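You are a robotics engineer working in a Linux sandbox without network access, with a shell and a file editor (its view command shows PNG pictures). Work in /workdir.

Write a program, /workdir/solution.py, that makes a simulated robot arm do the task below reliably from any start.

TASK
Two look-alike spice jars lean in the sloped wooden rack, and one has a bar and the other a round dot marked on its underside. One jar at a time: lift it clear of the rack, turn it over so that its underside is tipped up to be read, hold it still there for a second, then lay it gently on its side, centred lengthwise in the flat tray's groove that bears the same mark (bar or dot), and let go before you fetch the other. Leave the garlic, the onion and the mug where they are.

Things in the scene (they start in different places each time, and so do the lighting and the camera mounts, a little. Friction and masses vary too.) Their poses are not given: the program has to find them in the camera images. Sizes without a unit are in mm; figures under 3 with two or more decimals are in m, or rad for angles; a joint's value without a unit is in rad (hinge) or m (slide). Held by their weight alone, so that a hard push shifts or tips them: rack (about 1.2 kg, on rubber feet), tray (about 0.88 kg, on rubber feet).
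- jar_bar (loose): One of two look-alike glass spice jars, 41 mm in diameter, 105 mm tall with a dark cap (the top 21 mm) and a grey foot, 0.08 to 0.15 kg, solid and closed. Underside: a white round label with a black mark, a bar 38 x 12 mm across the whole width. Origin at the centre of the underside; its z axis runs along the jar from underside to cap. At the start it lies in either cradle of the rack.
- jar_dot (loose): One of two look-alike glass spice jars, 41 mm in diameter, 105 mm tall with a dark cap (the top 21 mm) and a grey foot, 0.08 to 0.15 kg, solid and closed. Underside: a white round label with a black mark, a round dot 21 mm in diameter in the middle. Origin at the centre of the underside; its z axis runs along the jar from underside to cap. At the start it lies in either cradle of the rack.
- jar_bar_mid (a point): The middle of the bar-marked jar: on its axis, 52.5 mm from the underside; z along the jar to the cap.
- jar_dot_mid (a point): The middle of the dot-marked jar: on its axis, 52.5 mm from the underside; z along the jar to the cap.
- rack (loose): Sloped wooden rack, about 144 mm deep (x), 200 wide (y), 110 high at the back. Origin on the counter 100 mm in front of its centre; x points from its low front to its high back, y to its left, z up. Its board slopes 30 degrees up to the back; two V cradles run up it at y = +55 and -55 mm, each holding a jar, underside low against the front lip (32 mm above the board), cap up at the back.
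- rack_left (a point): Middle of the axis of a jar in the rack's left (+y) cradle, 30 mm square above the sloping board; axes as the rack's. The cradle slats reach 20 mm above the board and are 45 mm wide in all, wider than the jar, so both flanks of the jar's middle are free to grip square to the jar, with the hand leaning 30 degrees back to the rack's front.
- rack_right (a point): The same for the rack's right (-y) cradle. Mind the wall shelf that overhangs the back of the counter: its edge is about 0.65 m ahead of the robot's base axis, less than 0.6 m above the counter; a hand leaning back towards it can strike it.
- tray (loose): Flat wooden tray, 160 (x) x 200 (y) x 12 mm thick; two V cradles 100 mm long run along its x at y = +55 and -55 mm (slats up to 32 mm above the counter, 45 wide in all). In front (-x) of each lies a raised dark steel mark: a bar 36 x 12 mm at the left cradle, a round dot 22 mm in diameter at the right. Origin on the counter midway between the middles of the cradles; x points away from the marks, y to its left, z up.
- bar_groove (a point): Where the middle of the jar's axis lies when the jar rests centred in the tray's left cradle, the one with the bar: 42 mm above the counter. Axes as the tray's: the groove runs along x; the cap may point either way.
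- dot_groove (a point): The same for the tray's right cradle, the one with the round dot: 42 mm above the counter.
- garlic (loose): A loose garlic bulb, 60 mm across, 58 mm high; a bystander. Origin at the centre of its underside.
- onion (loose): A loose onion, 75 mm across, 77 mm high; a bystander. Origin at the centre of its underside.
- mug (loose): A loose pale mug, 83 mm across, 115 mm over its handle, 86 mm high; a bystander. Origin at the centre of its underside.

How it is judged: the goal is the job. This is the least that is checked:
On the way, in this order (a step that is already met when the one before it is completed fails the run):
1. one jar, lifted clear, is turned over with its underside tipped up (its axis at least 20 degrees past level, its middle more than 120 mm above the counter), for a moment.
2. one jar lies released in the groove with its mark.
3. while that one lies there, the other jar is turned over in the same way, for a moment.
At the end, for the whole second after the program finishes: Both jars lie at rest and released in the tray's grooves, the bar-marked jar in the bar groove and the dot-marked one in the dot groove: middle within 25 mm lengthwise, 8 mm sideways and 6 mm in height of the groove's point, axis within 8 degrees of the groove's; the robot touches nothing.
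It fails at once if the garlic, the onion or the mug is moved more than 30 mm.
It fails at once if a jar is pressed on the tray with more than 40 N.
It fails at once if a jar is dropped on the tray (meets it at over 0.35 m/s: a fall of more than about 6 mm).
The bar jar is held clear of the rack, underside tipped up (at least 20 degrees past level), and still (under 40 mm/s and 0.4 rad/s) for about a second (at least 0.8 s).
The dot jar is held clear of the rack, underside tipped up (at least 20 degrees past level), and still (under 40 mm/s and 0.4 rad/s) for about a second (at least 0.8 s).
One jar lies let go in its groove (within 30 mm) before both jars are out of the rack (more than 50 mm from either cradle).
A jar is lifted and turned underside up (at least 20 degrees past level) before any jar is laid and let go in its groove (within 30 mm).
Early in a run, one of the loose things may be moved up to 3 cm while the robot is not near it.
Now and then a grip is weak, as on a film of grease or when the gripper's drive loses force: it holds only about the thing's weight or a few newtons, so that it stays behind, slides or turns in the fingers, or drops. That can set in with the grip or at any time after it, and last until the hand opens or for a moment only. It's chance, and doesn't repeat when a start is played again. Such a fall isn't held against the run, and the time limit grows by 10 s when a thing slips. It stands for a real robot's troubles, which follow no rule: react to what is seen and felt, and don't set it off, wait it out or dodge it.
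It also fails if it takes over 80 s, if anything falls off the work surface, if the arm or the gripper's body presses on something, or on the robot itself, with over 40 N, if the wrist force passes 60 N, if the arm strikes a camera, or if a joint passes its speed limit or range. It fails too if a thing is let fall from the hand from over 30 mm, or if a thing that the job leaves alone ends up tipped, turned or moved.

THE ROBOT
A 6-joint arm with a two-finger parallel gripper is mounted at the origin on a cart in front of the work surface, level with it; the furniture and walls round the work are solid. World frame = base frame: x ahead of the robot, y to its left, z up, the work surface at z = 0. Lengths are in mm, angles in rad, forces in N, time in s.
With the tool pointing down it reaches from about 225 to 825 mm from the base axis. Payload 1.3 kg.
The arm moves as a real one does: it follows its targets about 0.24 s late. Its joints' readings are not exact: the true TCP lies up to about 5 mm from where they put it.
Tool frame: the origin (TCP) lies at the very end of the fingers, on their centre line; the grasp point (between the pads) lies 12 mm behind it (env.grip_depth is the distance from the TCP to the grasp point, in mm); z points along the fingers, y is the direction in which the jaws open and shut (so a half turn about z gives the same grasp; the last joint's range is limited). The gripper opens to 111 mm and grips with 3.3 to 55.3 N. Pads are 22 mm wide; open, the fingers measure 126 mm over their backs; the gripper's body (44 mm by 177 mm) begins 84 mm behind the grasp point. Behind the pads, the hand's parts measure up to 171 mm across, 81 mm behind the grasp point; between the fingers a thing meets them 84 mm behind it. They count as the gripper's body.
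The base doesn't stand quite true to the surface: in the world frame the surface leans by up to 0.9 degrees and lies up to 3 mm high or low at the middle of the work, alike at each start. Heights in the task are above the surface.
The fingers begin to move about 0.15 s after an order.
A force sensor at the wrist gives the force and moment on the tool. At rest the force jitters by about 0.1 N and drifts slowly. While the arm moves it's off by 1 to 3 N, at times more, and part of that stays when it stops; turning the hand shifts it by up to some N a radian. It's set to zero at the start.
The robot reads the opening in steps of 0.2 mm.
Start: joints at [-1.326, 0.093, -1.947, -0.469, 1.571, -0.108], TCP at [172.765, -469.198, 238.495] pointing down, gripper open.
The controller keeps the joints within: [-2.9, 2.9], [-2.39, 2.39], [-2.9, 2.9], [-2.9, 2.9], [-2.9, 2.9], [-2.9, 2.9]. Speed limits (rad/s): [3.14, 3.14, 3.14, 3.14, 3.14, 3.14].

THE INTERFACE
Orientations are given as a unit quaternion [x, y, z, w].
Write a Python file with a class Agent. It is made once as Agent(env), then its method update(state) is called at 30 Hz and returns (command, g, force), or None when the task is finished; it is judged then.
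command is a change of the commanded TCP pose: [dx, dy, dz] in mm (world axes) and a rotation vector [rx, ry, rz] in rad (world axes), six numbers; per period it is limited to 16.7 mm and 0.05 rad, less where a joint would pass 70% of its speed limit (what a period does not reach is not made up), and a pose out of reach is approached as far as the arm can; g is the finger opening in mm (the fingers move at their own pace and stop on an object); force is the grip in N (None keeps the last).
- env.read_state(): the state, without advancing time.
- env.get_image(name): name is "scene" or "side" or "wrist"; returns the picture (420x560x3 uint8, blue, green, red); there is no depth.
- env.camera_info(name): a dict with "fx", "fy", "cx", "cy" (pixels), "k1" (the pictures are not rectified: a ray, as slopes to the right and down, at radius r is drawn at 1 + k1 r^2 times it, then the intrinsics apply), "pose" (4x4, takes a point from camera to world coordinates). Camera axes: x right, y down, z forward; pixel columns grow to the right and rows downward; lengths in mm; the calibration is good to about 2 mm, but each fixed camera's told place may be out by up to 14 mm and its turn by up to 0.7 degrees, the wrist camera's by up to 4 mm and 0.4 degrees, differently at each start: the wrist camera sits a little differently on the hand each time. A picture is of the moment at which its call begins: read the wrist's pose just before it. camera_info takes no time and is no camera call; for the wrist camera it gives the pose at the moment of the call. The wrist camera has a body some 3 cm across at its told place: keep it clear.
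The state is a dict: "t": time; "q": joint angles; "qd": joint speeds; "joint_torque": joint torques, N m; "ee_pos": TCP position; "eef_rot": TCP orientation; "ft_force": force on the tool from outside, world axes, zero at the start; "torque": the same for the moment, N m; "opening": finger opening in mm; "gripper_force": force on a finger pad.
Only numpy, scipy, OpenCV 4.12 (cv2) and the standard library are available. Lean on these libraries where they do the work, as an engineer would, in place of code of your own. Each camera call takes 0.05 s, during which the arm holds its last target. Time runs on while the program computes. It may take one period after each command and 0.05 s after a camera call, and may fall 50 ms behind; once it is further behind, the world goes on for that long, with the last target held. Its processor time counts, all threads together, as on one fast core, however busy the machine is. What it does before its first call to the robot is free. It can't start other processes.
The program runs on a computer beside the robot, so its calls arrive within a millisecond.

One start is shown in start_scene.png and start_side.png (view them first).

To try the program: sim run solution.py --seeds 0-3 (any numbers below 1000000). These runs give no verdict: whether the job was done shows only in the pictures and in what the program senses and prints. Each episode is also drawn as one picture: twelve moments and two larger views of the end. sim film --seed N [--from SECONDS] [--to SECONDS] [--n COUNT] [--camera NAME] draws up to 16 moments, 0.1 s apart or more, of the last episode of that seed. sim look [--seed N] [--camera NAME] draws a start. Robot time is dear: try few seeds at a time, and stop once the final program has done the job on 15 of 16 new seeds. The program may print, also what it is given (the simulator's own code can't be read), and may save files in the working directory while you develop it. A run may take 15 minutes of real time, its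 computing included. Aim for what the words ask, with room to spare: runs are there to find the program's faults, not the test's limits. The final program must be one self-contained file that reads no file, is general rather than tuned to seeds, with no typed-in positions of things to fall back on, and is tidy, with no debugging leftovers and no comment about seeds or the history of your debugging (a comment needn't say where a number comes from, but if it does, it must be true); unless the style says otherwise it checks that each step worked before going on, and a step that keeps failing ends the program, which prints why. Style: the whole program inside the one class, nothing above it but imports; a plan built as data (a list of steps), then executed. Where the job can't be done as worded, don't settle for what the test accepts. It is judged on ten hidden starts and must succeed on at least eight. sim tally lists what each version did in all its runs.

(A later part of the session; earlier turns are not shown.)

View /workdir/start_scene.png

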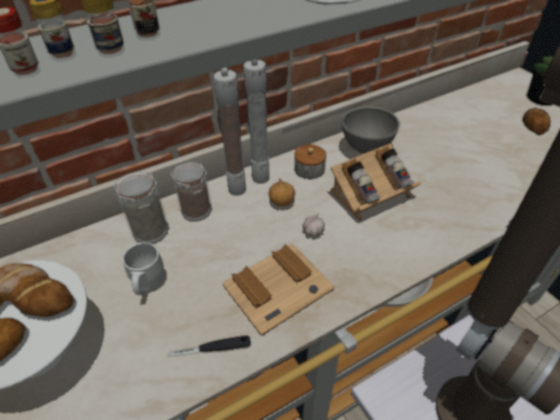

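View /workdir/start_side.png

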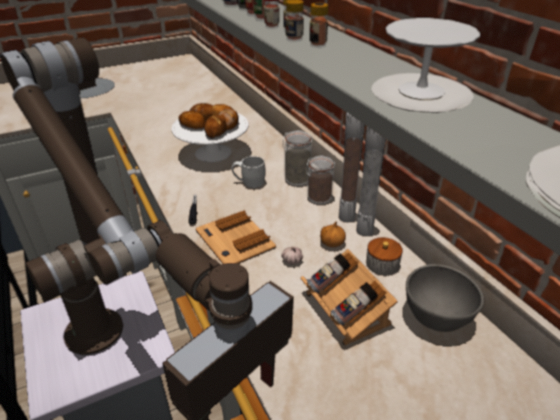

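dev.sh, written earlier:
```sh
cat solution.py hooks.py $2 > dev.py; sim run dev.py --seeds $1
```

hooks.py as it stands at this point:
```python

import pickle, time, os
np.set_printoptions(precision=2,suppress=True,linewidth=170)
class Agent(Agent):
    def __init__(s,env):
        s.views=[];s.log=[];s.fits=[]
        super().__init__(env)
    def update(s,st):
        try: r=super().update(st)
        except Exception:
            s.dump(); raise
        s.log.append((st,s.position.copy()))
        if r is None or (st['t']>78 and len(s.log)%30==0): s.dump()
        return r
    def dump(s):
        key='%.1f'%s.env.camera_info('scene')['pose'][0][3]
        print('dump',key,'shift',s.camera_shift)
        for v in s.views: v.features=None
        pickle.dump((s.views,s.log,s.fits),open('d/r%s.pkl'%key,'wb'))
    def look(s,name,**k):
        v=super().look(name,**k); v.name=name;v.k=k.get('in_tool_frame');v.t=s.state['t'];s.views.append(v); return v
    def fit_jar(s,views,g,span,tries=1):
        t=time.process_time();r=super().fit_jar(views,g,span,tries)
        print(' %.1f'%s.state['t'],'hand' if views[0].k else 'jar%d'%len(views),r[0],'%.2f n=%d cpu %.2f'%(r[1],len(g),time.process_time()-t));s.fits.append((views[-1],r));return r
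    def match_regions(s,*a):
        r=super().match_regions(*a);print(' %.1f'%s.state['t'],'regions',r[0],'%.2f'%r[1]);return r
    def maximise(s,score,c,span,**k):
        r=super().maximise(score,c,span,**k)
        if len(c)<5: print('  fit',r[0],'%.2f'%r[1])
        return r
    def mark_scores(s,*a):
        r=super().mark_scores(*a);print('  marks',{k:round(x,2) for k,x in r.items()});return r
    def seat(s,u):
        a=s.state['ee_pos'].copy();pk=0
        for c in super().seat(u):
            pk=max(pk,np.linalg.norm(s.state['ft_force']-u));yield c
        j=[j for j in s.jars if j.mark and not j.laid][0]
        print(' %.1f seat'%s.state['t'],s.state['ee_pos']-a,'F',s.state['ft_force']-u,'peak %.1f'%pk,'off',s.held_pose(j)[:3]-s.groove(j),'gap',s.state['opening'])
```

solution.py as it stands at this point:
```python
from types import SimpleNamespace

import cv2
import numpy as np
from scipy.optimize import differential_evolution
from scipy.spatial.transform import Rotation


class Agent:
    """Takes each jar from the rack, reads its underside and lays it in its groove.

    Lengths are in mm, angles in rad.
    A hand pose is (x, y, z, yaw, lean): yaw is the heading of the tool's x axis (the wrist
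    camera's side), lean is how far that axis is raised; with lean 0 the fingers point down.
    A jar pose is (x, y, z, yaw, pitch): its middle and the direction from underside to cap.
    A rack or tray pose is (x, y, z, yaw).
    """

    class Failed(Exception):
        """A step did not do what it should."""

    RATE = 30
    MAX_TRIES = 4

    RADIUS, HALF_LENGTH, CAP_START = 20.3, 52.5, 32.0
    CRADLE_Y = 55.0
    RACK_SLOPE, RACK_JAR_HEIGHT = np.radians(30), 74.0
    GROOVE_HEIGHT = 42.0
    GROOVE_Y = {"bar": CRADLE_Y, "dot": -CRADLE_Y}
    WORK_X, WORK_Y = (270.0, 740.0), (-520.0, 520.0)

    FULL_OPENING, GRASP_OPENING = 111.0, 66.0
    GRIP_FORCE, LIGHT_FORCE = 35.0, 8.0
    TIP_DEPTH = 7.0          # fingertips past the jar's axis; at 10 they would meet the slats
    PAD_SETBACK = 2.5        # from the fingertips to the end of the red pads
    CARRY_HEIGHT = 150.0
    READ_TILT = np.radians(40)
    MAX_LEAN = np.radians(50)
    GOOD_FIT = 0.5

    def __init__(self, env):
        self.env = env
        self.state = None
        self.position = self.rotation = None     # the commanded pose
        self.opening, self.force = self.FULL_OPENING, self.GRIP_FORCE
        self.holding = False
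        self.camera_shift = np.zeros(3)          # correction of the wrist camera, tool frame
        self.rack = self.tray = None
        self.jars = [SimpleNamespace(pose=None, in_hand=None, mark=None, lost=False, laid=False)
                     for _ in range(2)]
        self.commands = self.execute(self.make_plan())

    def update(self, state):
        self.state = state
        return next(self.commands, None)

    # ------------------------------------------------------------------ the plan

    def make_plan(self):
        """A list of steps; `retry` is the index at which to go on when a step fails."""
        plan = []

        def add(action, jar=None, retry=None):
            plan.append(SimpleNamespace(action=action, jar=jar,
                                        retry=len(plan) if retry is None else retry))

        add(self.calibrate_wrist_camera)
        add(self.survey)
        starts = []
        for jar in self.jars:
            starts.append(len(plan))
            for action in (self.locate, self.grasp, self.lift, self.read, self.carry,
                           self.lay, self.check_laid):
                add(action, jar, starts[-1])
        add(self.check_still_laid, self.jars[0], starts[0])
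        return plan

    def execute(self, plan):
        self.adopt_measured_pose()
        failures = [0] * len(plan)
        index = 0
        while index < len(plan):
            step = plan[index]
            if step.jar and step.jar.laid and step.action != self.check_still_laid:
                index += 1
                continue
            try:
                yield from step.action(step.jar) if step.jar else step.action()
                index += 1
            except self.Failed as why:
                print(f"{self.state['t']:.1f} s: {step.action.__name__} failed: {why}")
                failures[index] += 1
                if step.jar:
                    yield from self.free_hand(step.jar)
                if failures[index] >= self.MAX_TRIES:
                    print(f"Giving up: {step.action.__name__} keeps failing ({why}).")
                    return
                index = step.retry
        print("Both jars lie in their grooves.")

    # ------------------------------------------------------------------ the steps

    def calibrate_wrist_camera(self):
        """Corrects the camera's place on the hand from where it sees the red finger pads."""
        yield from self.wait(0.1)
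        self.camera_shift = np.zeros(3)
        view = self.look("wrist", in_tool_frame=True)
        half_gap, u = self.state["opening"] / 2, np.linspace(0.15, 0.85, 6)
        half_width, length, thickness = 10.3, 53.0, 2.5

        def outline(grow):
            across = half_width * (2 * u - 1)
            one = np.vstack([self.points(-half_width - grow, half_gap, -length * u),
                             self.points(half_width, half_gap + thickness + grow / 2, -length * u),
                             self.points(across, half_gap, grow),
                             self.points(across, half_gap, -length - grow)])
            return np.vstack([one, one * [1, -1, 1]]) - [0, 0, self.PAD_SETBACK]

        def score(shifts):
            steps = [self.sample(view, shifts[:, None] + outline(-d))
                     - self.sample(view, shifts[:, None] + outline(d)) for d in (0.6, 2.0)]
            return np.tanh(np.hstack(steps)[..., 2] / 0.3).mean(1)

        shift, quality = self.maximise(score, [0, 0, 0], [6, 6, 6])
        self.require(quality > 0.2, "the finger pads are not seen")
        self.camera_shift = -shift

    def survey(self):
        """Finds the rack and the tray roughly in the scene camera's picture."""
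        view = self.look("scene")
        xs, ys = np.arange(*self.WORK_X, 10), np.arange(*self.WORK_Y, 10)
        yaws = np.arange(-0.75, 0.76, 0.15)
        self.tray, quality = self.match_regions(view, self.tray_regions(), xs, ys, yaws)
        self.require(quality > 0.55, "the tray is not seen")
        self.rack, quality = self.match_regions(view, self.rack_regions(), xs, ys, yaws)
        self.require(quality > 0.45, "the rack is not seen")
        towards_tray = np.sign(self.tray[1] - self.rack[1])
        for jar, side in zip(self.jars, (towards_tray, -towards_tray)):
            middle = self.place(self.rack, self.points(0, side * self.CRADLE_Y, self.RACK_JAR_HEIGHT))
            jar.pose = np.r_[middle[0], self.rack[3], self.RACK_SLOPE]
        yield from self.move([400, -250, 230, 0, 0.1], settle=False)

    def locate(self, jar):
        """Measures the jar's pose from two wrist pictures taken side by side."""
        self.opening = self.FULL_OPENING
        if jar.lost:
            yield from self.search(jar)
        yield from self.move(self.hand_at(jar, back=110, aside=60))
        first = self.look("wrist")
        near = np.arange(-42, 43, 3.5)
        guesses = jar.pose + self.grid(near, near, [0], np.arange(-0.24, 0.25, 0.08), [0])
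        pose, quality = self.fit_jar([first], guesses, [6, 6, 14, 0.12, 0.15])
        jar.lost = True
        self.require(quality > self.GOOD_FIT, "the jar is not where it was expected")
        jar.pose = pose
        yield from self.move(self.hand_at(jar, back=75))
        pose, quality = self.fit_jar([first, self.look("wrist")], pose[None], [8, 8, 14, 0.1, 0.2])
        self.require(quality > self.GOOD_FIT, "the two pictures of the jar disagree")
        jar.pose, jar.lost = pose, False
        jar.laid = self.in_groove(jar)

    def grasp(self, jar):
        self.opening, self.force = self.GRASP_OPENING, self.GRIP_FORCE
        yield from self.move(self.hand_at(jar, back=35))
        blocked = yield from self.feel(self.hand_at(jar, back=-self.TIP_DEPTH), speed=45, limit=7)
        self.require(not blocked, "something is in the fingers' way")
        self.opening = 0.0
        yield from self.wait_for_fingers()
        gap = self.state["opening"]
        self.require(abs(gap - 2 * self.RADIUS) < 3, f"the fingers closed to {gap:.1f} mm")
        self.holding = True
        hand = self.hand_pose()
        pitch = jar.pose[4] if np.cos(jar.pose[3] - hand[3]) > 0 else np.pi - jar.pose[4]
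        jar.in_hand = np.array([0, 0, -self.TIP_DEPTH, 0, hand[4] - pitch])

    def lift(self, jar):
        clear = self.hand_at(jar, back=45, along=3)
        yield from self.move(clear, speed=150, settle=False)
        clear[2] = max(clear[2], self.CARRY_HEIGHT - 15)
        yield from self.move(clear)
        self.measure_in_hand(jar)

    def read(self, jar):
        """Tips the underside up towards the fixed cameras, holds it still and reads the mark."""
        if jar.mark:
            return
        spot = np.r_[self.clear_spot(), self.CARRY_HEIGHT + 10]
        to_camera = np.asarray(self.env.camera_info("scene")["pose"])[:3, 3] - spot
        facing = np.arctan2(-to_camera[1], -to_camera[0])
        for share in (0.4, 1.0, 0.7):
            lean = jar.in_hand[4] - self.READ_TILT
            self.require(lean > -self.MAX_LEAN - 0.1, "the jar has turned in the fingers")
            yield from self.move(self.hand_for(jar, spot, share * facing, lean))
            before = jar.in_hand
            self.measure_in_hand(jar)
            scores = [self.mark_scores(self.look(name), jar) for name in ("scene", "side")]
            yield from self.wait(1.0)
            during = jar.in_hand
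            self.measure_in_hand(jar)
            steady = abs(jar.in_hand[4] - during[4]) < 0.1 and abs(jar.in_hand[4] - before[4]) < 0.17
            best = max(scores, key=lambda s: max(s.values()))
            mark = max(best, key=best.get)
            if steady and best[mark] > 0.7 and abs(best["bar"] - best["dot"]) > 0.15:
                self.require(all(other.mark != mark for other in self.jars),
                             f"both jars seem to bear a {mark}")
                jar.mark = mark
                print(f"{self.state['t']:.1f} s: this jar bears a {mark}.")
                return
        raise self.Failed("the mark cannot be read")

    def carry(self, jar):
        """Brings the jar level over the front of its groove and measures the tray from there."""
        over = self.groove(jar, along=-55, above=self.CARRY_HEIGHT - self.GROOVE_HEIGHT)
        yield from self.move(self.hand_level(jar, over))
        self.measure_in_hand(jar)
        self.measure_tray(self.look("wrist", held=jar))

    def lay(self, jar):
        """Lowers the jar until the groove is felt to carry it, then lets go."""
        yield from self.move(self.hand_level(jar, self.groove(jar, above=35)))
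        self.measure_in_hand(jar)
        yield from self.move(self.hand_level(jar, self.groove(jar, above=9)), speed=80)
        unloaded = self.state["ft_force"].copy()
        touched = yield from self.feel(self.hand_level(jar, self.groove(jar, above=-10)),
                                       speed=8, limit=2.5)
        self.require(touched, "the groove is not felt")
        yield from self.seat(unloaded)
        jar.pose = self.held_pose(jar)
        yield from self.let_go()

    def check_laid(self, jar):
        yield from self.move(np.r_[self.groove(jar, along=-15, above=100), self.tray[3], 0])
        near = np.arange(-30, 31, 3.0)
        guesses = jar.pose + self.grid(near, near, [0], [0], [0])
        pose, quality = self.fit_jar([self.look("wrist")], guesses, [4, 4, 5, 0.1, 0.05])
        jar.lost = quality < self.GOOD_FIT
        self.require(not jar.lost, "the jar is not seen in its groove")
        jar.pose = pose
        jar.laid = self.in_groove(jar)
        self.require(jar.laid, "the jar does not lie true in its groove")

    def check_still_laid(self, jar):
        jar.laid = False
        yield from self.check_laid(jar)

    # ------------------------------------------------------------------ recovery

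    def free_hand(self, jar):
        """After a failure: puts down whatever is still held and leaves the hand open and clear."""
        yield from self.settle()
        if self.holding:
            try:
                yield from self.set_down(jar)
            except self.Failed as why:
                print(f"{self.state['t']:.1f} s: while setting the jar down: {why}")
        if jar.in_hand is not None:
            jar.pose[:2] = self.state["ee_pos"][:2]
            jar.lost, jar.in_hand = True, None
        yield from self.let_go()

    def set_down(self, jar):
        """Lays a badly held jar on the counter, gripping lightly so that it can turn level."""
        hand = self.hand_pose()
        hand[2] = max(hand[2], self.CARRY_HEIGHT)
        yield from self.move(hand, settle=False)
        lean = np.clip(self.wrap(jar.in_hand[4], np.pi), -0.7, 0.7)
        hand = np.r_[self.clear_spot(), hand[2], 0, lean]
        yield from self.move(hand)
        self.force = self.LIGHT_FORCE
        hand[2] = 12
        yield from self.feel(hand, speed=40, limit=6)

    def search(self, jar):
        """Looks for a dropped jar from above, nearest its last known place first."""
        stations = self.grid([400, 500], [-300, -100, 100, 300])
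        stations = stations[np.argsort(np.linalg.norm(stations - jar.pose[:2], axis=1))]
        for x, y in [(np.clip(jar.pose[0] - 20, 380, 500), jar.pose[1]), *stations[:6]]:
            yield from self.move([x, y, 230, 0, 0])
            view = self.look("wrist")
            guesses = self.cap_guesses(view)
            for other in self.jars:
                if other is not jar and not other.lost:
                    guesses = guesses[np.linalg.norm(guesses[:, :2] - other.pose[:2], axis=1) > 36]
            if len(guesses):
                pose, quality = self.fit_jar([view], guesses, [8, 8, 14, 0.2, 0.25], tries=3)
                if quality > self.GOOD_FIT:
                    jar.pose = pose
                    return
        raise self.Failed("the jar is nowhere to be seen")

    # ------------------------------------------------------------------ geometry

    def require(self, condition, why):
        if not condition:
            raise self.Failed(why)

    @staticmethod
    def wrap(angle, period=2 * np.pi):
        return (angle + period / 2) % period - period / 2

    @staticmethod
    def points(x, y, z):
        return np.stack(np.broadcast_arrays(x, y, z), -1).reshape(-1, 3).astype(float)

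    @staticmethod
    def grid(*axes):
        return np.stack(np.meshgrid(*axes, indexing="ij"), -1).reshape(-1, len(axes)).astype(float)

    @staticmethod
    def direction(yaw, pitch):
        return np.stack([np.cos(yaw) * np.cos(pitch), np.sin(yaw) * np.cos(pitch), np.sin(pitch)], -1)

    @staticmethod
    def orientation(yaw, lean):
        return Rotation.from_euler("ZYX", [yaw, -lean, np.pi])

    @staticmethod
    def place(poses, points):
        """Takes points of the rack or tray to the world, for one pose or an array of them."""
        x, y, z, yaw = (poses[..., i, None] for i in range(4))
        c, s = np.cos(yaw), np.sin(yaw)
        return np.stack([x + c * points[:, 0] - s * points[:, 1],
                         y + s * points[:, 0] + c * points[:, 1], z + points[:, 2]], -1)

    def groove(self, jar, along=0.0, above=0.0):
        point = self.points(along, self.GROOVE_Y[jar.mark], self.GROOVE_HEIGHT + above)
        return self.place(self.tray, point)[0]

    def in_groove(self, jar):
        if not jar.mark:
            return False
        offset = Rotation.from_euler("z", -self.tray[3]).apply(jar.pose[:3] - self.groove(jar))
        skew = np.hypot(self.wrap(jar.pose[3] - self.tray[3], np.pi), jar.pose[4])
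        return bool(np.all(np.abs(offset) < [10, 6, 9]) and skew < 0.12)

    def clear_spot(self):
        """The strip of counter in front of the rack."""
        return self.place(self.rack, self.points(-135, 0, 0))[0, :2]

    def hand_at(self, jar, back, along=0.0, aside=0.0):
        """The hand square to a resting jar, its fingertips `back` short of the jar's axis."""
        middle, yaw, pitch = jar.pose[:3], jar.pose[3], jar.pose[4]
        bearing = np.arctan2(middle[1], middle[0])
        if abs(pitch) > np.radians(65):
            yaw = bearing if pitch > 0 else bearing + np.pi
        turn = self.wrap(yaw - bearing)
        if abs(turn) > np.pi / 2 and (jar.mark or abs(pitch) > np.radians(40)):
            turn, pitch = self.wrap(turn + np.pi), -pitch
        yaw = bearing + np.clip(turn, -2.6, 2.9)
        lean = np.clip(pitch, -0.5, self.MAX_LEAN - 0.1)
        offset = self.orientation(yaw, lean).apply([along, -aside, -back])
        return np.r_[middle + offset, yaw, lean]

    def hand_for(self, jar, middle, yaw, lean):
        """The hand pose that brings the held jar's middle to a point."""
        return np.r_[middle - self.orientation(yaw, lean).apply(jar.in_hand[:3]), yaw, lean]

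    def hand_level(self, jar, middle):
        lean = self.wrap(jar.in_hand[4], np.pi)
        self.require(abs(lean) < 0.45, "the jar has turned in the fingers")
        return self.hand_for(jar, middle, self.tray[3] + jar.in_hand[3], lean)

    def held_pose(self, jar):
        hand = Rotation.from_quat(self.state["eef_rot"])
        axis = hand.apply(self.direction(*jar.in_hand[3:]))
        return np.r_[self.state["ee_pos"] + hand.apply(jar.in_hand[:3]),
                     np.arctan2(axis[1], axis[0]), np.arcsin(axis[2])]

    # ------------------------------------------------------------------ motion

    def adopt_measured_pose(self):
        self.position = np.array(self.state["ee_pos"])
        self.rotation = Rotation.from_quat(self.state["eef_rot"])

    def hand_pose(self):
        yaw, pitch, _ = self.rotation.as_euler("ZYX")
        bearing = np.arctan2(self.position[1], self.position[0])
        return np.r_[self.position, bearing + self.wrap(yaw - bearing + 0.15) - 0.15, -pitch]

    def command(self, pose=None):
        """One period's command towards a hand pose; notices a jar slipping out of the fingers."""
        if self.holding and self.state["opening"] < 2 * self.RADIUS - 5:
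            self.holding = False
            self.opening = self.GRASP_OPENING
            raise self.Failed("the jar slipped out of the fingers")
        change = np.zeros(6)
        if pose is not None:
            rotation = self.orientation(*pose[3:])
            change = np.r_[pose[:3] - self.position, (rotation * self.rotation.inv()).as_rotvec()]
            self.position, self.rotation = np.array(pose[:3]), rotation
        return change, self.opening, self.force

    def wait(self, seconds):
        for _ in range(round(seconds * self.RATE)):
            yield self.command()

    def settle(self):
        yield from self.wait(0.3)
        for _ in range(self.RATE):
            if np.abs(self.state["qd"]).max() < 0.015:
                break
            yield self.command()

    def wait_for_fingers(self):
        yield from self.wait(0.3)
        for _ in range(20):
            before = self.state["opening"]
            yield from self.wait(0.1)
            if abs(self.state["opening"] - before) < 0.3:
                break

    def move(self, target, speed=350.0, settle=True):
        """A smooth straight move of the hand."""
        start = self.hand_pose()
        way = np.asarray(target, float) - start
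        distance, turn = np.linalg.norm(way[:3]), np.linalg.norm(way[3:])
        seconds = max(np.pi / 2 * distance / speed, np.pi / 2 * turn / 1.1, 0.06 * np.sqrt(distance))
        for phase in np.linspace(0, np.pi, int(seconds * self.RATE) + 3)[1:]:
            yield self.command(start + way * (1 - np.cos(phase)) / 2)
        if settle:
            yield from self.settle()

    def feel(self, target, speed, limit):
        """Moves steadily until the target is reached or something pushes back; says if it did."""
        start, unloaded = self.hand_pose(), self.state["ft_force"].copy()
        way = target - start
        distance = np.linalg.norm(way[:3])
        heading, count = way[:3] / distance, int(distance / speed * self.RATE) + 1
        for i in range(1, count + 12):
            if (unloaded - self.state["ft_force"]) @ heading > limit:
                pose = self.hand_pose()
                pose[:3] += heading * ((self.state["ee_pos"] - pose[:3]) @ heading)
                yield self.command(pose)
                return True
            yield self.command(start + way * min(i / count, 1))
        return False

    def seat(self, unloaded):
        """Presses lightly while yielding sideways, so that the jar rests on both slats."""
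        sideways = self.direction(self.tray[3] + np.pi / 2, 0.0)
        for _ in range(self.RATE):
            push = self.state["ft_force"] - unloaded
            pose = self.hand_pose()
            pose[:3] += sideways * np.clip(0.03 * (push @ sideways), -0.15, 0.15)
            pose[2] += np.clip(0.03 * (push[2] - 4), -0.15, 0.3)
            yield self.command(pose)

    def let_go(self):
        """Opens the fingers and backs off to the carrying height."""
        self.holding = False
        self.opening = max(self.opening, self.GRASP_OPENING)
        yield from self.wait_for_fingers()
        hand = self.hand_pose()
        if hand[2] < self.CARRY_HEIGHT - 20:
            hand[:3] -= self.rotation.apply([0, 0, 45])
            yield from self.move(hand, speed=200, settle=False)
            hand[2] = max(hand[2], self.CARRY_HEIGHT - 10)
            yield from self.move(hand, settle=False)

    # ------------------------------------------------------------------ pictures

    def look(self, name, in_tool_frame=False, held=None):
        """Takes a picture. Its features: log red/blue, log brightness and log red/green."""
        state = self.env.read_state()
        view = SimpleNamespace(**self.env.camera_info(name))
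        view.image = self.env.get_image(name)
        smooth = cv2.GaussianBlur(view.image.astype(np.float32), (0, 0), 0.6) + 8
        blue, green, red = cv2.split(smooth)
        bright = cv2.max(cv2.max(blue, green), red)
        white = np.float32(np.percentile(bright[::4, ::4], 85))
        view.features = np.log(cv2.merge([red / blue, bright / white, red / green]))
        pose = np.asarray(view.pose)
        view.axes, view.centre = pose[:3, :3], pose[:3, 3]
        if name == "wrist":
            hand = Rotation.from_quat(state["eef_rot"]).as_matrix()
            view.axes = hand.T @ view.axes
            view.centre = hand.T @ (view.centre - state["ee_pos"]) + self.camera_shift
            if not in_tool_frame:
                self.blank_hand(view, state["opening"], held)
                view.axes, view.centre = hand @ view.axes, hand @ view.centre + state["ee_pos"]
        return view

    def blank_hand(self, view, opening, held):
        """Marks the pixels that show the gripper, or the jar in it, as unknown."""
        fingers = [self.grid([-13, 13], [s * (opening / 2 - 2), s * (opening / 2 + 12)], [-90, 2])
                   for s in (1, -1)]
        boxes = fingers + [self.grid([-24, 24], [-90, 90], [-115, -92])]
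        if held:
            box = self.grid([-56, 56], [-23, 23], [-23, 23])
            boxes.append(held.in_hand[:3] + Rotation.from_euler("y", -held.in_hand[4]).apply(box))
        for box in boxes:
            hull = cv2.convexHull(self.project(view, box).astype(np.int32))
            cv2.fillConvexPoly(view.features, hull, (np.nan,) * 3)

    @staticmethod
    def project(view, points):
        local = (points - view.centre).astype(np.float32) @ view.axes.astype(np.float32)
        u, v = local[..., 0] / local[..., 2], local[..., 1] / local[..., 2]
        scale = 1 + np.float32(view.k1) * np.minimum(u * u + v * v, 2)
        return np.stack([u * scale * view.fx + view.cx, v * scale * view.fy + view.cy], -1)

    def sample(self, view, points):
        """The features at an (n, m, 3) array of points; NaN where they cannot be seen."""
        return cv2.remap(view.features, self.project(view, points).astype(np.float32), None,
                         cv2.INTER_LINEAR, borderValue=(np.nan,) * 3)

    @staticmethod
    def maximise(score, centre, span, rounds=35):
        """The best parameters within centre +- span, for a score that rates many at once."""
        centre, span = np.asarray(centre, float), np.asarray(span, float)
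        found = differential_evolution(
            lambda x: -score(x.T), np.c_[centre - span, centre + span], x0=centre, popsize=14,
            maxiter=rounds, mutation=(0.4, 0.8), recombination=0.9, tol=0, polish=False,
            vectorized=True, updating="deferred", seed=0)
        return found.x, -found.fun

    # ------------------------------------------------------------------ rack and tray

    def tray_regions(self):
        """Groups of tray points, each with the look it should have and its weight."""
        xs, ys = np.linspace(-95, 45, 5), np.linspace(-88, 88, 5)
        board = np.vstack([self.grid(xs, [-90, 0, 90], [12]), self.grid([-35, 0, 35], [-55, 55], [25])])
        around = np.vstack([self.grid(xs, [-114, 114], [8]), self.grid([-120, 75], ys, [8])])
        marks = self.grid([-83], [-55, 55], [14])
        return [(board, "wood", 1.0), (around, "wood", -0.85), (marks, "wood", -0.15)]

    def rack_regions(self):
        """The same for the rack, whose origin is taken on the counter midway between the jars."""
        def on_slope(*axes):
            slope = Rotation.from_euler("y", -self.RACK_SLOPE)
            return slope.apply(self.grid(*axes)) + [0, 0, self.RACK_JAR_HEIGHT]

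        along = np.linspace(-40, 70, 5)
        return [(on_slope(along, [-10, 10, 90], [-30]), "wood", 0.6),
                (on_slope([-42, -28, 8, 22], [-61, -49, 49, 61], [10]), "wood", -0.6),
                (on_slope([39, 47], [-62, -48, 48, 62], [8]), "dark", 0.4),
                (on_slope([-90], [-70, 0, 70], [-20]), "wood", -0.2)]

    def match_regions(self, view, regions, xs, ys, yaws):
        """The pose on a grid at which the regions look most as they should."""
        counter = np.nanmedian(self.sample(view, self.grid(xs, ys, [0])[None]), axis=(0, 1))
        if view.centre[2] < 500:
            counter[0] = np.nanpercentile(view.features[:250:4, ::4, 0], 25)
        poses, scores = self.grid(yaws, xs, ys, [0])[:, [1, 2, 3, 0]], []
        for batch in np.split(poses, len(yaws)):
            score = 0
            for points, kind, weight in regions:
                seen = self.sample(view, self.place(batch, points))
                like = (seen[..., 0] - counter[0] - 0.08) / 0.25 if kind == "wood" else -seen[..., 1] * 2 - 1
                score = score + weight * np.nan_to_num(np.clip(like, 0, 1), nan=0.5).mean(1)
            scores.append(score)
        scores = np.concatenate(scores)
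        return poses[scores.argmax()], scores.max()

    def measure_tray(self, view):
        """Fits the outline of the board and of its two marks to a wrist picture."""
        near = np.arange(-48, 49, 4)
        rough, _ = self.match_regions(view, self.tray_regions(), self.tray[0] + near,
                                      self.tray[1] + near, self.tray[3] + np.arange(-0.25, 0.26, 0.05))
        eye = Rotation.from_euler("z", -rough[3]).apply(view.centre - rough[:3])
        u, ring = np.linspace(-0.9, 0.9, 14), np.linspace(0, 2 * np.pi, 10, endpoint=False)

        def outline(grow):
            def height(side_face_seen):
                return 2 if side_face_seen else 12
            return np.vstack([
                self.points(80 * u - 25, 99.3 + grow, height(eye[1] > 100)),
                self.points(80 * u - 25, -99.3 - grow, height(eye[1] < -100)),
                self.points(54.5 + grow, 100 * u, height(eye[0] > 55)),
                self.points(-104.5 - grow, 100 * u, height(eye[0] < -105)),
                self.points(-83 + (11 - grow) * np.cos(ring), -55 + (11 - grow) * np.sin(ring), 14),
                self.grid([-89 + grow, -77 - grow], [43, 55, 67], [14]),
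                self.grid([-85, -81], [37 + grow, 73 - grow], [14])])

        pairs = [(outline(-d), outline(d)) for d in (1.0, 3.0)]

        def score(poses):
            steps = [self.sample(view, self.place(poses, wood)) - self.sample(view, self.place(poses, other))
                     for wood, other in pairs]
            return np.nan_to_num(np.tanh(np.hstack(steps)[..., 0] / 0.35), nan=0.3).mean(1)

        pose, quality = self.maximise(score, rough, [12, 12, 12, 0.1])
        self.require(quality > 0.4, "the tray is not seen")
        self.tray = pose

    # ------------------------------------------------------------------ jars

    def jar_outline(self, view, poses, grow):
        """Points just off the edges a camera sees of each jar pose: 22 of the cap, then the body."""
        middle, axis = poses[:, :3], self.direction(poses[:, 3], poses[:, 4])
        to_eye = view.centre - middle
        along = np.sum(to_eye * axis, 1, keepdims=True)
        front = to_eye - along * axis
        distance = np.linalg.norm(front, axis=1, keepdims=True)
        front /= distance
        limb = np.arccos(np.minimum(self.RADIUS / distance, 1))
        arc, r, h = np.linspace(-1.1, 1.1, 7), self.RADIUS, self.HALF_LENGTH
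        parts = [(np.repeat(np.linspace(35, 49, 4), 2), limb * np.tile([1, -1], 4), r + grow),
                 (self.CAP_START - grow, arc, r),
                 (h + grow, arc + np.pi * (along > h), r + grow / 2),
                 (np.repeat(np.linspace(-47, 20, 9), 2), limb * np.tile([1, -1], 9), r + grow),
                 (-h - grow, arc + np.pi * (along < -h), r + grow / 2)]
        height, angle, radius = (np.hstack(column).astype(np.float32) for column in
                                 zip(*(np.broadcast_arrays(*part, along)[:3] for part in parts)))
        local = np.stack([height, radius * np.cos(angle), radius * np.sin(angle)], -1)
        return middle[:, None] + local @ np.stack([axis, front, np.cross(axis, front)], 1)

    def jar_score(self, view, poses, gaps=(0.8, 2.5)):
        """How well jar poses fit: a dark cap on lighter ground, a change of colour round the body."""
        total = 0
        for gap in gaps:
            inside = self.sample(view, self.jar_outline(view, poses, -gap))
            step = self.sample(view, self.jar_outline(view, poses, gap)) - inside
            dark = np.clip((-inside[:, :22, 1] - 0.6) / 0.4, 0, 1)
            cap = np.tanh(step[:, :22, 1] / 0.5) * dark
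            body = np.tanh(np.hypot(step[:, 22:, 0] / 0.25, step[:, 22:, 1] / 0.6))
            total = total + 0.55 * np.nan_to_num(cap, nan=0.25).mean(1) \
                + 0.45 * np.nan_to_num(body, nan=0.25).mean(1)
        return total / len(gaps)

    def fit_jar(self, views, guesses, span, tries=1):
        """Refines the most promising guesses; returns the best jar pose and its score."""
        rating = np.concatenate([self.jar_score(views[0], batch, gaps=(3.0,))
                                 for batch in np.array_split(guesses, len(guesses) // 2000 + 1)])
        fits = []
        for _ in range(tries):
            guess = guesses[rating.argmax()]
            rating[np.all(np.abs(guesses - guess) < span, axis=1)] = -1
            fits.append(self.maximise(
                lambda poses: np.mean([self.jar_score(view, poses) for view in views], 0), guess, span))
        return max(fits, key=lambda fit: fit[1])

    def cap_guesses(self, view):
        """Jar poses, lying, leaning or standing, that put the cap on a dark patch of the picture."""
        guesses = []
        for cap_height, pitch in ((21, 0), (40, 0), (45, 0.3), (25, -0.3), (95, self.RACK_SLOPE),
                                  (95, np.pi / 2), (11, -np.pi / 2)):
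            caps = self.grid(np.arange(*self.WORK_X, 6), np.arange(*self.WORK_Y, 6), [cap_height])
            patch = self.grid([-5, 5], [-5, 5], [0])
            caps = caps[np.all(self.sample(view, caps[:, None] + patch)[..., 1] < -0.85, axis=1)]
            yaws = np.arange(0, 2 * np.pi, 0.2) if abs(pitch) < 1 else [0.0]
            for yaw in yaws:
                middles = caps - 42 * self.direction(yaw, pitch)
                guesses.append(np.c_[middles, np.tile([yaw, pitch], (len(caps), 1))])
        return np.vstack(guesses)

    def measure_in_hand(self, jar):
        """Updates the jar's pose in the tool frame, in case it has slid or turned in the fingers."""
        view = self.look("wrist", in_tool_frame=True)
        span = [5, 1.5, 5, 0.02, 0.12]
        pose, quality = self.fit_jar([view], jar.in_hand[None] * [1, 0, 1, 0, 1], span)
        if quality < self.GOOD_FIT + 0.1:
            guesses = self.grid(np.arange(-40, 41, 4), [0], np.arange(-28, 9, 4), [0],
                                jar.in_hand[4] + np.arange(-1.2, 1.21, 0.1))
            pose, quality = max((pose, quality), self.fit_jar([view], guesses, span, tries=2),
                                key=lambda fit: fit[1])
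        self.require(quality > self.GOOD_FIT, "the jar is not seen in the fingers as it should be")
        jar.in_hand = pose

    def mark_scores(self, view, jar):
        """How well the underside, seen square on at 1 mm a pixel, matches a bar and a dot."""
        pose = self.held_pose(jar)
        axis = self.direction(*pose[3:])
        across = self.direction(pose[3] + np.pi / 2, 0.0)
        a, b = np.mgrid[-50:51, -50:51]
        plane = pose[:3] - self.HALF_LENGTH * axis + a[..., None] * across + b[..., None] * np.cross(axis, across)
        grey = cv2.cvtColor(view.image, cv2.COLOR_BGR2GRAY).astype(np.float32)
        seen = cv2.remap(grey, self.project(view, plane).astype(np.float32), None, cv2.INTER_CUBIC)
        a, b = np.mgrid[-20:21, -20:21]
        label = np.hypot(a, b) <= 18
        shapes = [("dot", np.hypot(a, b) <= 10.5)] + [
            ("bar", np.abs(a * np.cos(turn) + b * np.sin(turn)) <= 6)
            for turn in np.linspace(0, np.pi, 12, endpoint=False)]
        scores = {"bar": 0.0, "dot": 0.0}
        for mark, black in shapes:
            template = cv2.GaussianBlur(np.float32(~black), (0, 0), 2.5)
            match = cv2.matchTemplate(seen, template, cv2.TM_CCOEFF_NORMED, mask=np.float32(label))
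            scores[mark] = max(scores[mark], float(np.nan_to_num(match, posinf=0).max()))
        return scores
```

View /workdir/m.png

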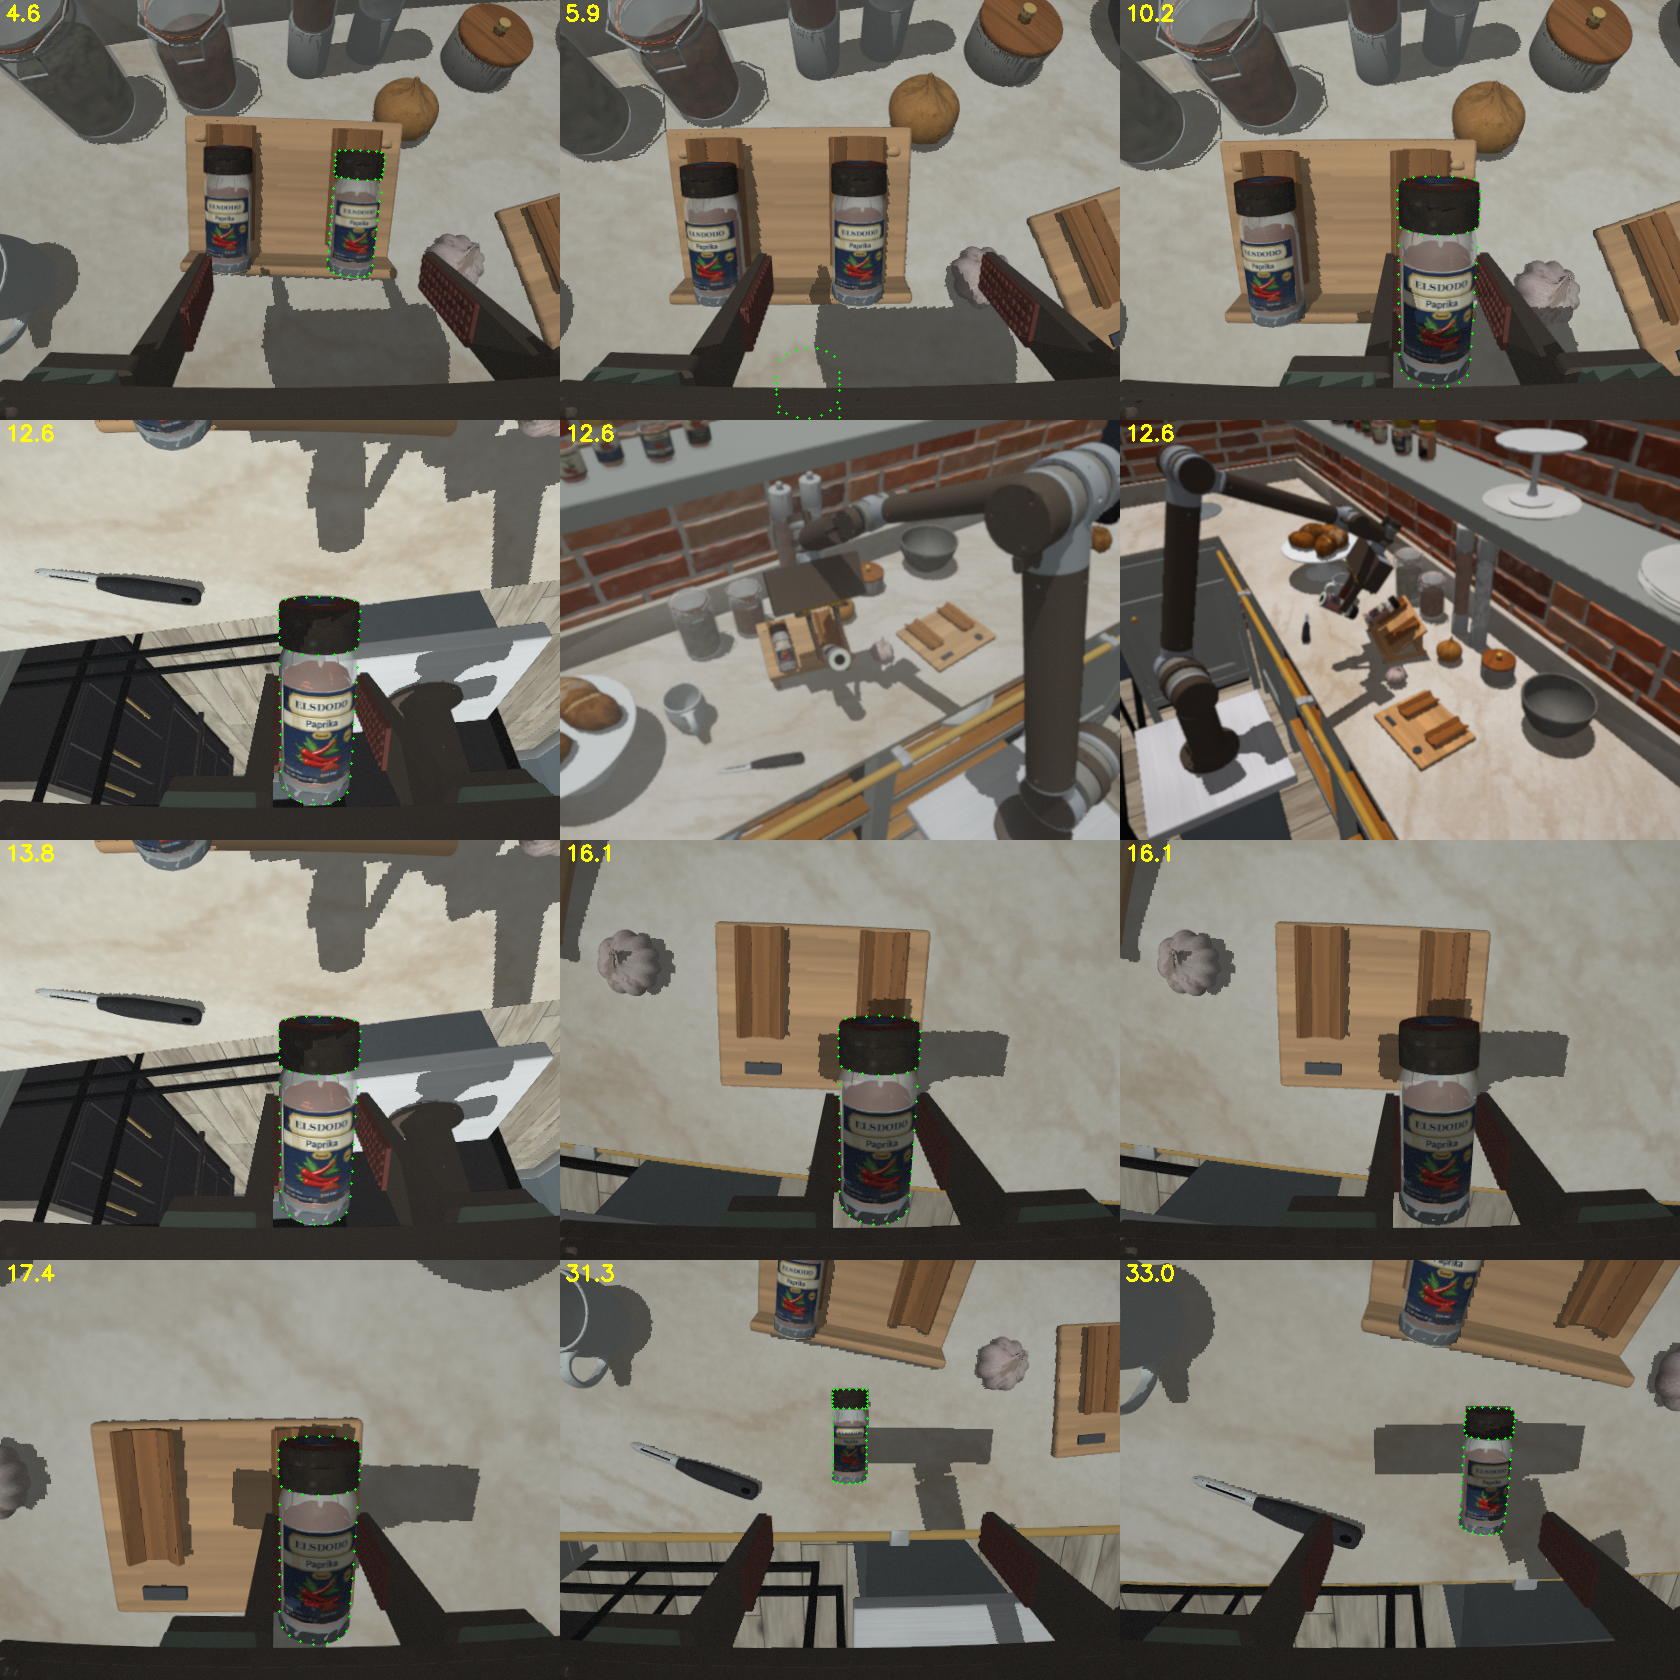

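```bash
cd /workdir; python3 - <<'E'
s=open('solution.py').read()
def rep(a,b):
    global s
    assert s.count(a)==1,a
    s=s.replace(a,b)
rep("""    def grasp(self, jar):
""","""    def grasp(self, jar):
        yield from self.resync()
""")
rep("""        self.measure_in_hand(jar)
        yield from self.move(self.hand_level(jar, self.groove(jar, above=9)), speed=80)""","""        self.measure_in_hand(jar)
        yield from self.resync()
        yield from self.move(self.hand_level(jar, self.groove(jar, above=9)), speed=80)""")
rep("speed=8, limit=2.5)","speed=12, limit=2.5)")
rep("self.groove(jar, above=-10)","self.groove(jar, above=-14)")
rep("""    def settle(self):
        yield from self.wait(0.3)
        for _ in range(self.RATE):
            if np.abs(self.state["qd"]).max() < 0.015:
                break
            yield self.command()
""","""    def settle(self, pause=0.3, joint_speed=0.015):
        yield from self.wait(pause)
        for _ in range(self.RATE):
            if np.abs(self.state["qd"]).max() < joint_speed:
                break
            yield self.command()

    def resync(self):
        \"\"\"Commands are relative, so the tracked pose is checked against the arm at rest.\"\"\"
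        yield from self.settle(0.1, 0.006)
        self.adopt_measured_pose()
""")
rep("""        found = differential_evolution(
            lambda x: -score(x.T), np.c_[centre - span, centre + span], x0=centre, popsize=14,
            maxiter=rounds, mutation=(0.4, 0.8), recombination=0.9, tol=0, polish=False,
            vectorized=True, updating="deferred", seed=0)
        return found.x, -found.fun""","""        found = differential_evolution(
            lambda x: -score(x.T), np.c_[centre - span, centre + span], x0=centre, popsize=14,
            maxiter=40, mutation=(0.4, 0.8), recombination=0.9, tol=0, polish=False,
            vectorized=True, updating="deferred", rng=0)
        return found.x, -found.fun""")
rep(", span, rounds=35)",", span)")
rep("""        if quality < self.GOOD_FIT + 0.1:
""","""        moved = np.abs(pose - jar.in_hand)[::2] > 0.8 * np.array(span)[::2]
        if quality < self.GOOD_FIT + 0.15 or moved.any():
""")
rep("""            jar.pose[:2] = self.state["ee_pos"][:2]
""","""            jar.pose = self.held_pose(jar)
""")
rep("np.radians(30), 74.0","np.radians(30), 78.0")
open('solution.py','w').write(s)
h=open('hooks.py').read()
h=h.replace(" or (st['t']>78 and len(s.log)%30==0)"," or (st['t']>78 and not hasattr(s,'dd'))").replace("        for v in s.views: v.features=None\n","        s.dd=1\n        for v in s.views[:-2]: v.features=None\n")
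open('hooks.py','w').write(h)
E
python3 -c "import scipy;print(scipy.__version__)"; sh dev.sh 0-2
```

```text
1.16.1
seed 0: ran (46.56 s, 0.61 s of it while the program computed)
  peaks (forces smoothed over 0.04 s; joint_speed as a share of its limit): {'wrist_N': 6.88, 'joint_speed': 0.52}
  printed:
      fit [-1.28  1.02 -1.11] 0.49
     0.1 regions [ 470.   -160.      0.      0.15] 0.91
     0.1 regions [540.   150.     0.    -0.15] 0.85
     4.6 jar1 [537.22 102.92  75.08  -0.19   0.51] 0.90 n=4375 cpu 0.11
     5.7 jar2 [536.58 103.4   76.21  -0.2    0.51] 0.89 n=1 cpu 0.14
     10.1 hand [-0.35  0.13 -7.85 -0.   -0.01] 0.89 n=1 cpu 0.12
     12.6 hand [-0.42  0.19 -7.79 -0.01 -0.01] 0.89 n=1 cpu 0.09
      marks {'bar': 0.82, 'dot': 0.98}
      marks {'bar': 0.82, 'dot': 0.94}
     13.7 hand [-0.22  0.12 -8.15 -0.01 -0.01] 0.89 n=1 cpu 0.09
    13.7 s: this jar bears a dot.
     16.1 hand [-0.22  0.11 -8.03 -0.01 -0.01] 0.90 n=1 cpu 0.09
     16.1 regions [ 482.  -188.     0.     0.1] 0.83
      fit [ 480.59 -182.74   -7.05    0.1 ] 0.63
     17.4 hand [-0.15  0.05 -8.18 -0.01 -0.01] 0.90 n=1 cpu 0.10
     20.6 seat [-2.11 -0.07  0.09] F [ 1.6  -0.82  3.31] peak 7.5 off [-2.19 -2.11  0.06] gap 40.198
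     23.0 jar1 [ 483.7  -238.78   36.51    0.09   -0.  ] 0.93 n=441 cpu 0.09
     25.9 jar1 [559.02 210.98  76.15  -0.19   0.51] 0.90 n=4375 cpu 0.11
     27.0 jar2 [558.34 211.3   76.88  -0.19   0.51] 0.88 n=1 cpu 0.22
     31.4 hand [-0.65  0.14 -7.64 -0.   -0.01] 0.90 n=1 cpu 0.09
     33.8 hand [-0.86  0.2  -7.7  -0.01 -0.01] 0.90 n=1 cpu 0.08
      marks {'bar': 0.97, 'dot': 0.52}
      marks {'bar': 0.97, 'dot': 0.58}
     34.9 hand [-0.94  0.22 -7.58 -0.01 -0.01] 0.90 n=1 cpu 0.10
    34.9 s: this jar bears a bar.
     37.0 hand [-0.42 -0.12 -8.23 -0.   -0.01] 0.91 n=1 cpu 0.09
     37.0 regions [ 480.59 -186.74    0.      0.1 ] 0.58
      fit [ 481.83 -182.74   -6.56    0.1 ] 0.56
     38.3 hand [-0.33 -0.04 -8.33 -0.   -0.01] 0.89 n=1 cpu 0.13
     41.5 seat [-0.85 -0.04  0.05] F [0.91 0.6  2.43] peak 8.6 off [-0.53 -1.88  0.35] gap 40.198
     43.9 jar1 [ 474.67 -129.21   37.16    0.09   -0.  ] 0.91 n=441 cpu 0.15
     45.1 jar1 [ 483.72 -238.73   36.38    0.09   -0.  ] 0.93 n=441 cpu 0.15
    Both jars lie in their grooves.
    dump -105.5 shift [ 1.28 -1.02  1.11]
seed 1: stopped at 80.00 s: out of time (80.0 s, 2.46 s of it while the program computed)
  peaks (forces smoothed over 0.04 s; joint_speed as a share of its limit): {'wrist_N': 2.51, 'joint_speed': 0.5}
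  printed:
      fit [-0.69 -2.83 -1.  ] 0.36
     0.1 regions [470. 220.   0.   0.] 0.97
     0.1 regions [ 530.   -170.      0.      0.15] 0.89
     3.8 jar1 [ 520.46 -127.48   74.77    0.18    0.5 ] 0.68 n=4375 cpu 0.16
     5.0 jar2 [ 519.6  -126.87   76.32    0.19    0.51] 0.69 n=1 cpu 0.17
     9.4 hand [-0.58 -0.31 -6.    0.   -0.01] 0.84 n=1 cpu 0.10
     11.9 hand [-0.56 -0.17 -6.67  0.   -0.01] 0.84 n=1 cpu 0.09
      marks {'bar': 0.91, 'dot': 0.98}
      marks {'bar': 0.85, 'dot': 0.92}
     13.1 hand [-0.49 -0.17 -6.65  0.   -0.01] 0.84 n=1 cpu 0.11
     14.7 hand [-0.63  0.11 -6.31  0.01 -0.01] 0.87 n=1 cpu 0.15
      marks {'bar': 0.88, 'dot': 0.97}
      marks {'bar': 0.92, 'dot': 0.57}
     15.9 hand [-0.64  0.04 -6.22  0.   -0.01] 0.87 n=1 cpu 0.08
     17.0 hand [-0.47 -0.09 -6.81  0.   -0.01] 0.83 n=1 cpu 0.09
      marks {'bar': 0.96, 'dot': 0.98}
      marks {'bar': 0.91, 'dot': 0.85}
     18.1 hand [-0.5  -0.1  -6.75  0.   -0.01] 0.83 n=1 cpu 0.09
    18.1 s: read failed: the mark cannot be read
     27.3 jar1 [ 395.14 -190.2     8.41    0.     -0.1 ] 0.49 n=4099 cpu 0.28
     28.6 jar1 [ 548.3  -257.72   16.19    6.3     0.25] 0.49 n=9513 cpu 0.32
     30.4 jar1 [ 394.78 -188.97    9.61    6.29   -0.04] 0.71 n=5070 cpu 0.31
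     32.3 jar1 [ 396.42 -191.41   11.17    6.28   -0.03] 0.58 n=4375 cpu 0.15
     33.5 jar2 [ 396.4  -190.46   12.8     6.28   -0.03] 0.60 n=1 cpu 0.17
     38.3 hand [-0.14 -0.17 -6.84  0.   -0.02] 0.84 n=1 cpu 0.16
     40.2 hand [-0.12 -0.32 -7.08  0.01 -0.02] 0.83 n=1 cpu 0.16
      marks {'bar': 0.91, 'dot': 0.98}
      marks {'bar': 0.83, 'dot': 0.92}
     41.4 hand [-0.05 -0.17 -7.35  0.   -0.02] 0.84 n=1 cpu 0.09
     43.0 hand [-0.07 -0.01 -7.18  0.   -0.02] 0.87 n=1 cpu 0.16
      marks {'bar': 0.88, 'dot': 0.97}
      marks {'bar': 0.92, 'dot': 0.55}
     44.2 hand [-0.05  0.01 -7.11  0.   -0.02] 0.87 n=1 cpu 0.11
     45.2 hand [-0.01 -0.07 -7.16  0.   -0.02] 0.84 n=1 cpu 0.09
      marks {'bar': 0.96, 'dot': 0.98}
      marks {'bar': 0.89, 'dot': 0.85}
     46.4 hand [-0.05 -0.07 -7.12  0.   -0.02] 0.84 n=1 cpu 0.17
    46.4 s: read failed: the mark cannot be read
     55.6 jar1 [254.31  77.42  82.37   1.2    0.57] 0.44 n=3938 cpu 0.33
     57.0 jar1 [ 548.25 -257.84   15.97    6.3     0.25] 0.49 n=9503 cpu 0.41
     58.7 jar1 [ 393.11 -188.85    9.23    6.29   -0.04] 0.72 n=4951 cpu 0.51
     60.5 jar1 [ 394.88 -191.41   10.95    6.28   -0.03] 0.58 n=4375 cpu 0.16
     61.6 jar2 [ 394.89 -190.69   12.13    6.28   -0.02] 0.60 n=1 cpu 0.17
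     66.3 hand [-0.02 -0.11 -7.56  0.   -0.02] 0.85 n=1 cpu 0.13
     68.1 hand [-0.08 -0.31 -7.25  0.01 -0.02] 0.83 n=1 cpu 0.15
      marks {'bar': 0.9, 'dot': 0.98}
      marks {'bar': 0.84, 'dot': 0.92}
     69.2 hand [-0.04 -0.35 -7.35  0.01 -0.02] 0.83 n=1 cpu 0.09
     70.8 hand [-0.07  0.05 -7.42  0.   -0.02] 0.87 n=1 cpu 0.11
      marks {'bar': 0.88, 'dot': 0.97}
      marks {'bar': 0.92, 'dot': 0.58}
     72.0 hand [ 0.   -0.04 -7.62  0.01 -0.02] 0.87 n=1 cpu 0.10
     73.0 hand [ 0.06 -0.01 -7.47  0.   -0.03] 0.83 n=1 cpu 0.09
      marks {'bar': 0.95, 'dot': 0.97}
      marks {'bar': 0.91, 'dot': 0.86}
     74.2 hand [ 0.12 -0.07 -7.52  0.   -0.03] 0.83 n=1 cpu 0.09
    74.2 s: read failed: the mark cannot be read
    dump -85.8 shift [0.69 2.83 1.  ]
seed 2: ran (46.19 s, 0.74 s of it while the program computed)
  peaks (forces smoothed over 0.04 s; joint_speed as a share of its limit): {'wrist_N': 6.27, 'joint_speed': 0.53}
  printed:
      fit [-2.1   0.45 -0.02] 0.52
     0.1 regions [ 450.   -150.      0.     -0.15] 0.89
     0.1 regions [520.   180.     0.    -0.15] 0.92
     4.7 jar1 [519.74 105.76  77.39  -0.16   0.52] 0.91 n=4375 cpu 0.14
     5.9 jar2 [519.25 106.57  78.38  -0.17   0.52] 0.90 n=1 cpu 0.16
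     10.3 hand [-0.81 -0.07 -5.75 -0.   -0.  ] 0.91 n=1 cpu 0.11
     12.7 hand [-1.26  0.21 -4.98 -0.01 -0.01] 0.92 n=1 cpu 0.09
      marks {'bar': 0.97, 'dot': 0.66}
      marks {'bar': 0.98, 'dot': 0.51}
     13.9 hand [-0.83  0.13 -5.55 -0.01 -0.01] 0.92 n=1 cpu 0.14
    13.9 s: this jar bears a bar.
     15.9 hand [-0.69  0.02 -6.07 -0.   -0.  ] 0.92 n=1 cpu 0.14
     15.9 regions [ 482.  -162.     0.    -0.2] 0.87
      fit [ 483.07 -166.71   -7.03   -0.18] 0.68
     17.3 hand [-0.84 -0.07 -5.72 -0.   -0.  ] 0.94 n=1 cpu 0.12
     20.4 seat [ 0.27 -0.07 -0.06] F [-0.1  -0.12  7.24] peak 7.4 off [ 1.18 -0.74  0.24] gap 40.198
     22.8 jar1 [ 494.27 -113.67   34.59   -0.18    0.  ] 0.94 n=441 cpu 0.09
     25.1 jar1 [538.17 214.4   77.68  -0.16   0.52] 0.91 n=4375 cpu 0.18
     26.4 jar2 [537.91 214.9   77.9   -0.17   0.52] 0.91 n=1 cpu 0.16
     30.7 hand [-0.5  -0.08 -6.53 -0.   -0.01] 0.92 n=1 cpu 0.08
     33.1 hand [-0.73  0.08 -6.29 -0.01  0.  ] 0.92 n=1 cpu 0.09
      marks {'bar': 0.8, 'dot': 0.98}
      marks {'bar': 0.81, 'dot': 0.92}
     34.3 hand [-0.33  0.04 -6.63 -0.   -0.  ] 0.91 n=1 cpu 0.10
    34.3 s: this jar bears a dot.
     36.7 hand [-0.34 -0.02 -6.76 -0.    0.  ] 0.93 n=1 cpu 0.09
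     36.7 regions [ 483.07 -162.71    0.     -0.18] 0.72
      fit [ 482.82 -167.32   -6.91   -0.18] 0.62
     38.0 hand [-0.55 -0.03 -6.5   0.   -0.  ] 0.94 n=1 cpu 0.09
     41.2 seat [ 0.29 -0.   -0.03] F [ 1.56 -0.96  7.46] peak 7.6 off [ 1.03 -0.09 -0.61] gap 40.198
     43.6 jar1 [ 473.97 -221.83   33.28   -0.18   -0.01] 0.92 n=441 cpu 0.14
     44.8 jar1 [ 494.36 -113.57   34.74   -0.18   -0.  ] 0.94 n=441 cpu 0.14
    Both jars lie in their grooves.
    dump -112.7 shift [ 2.1  -0.45  0.02]
seed 0 drawn, picture: /workdir/pics/film_9_0.png
seed 1 drawn, picture: /workdir/pics/film_9_1.png
seed 2 drawn, picture: /workdir/pics/film_9_2.png
3 run
```

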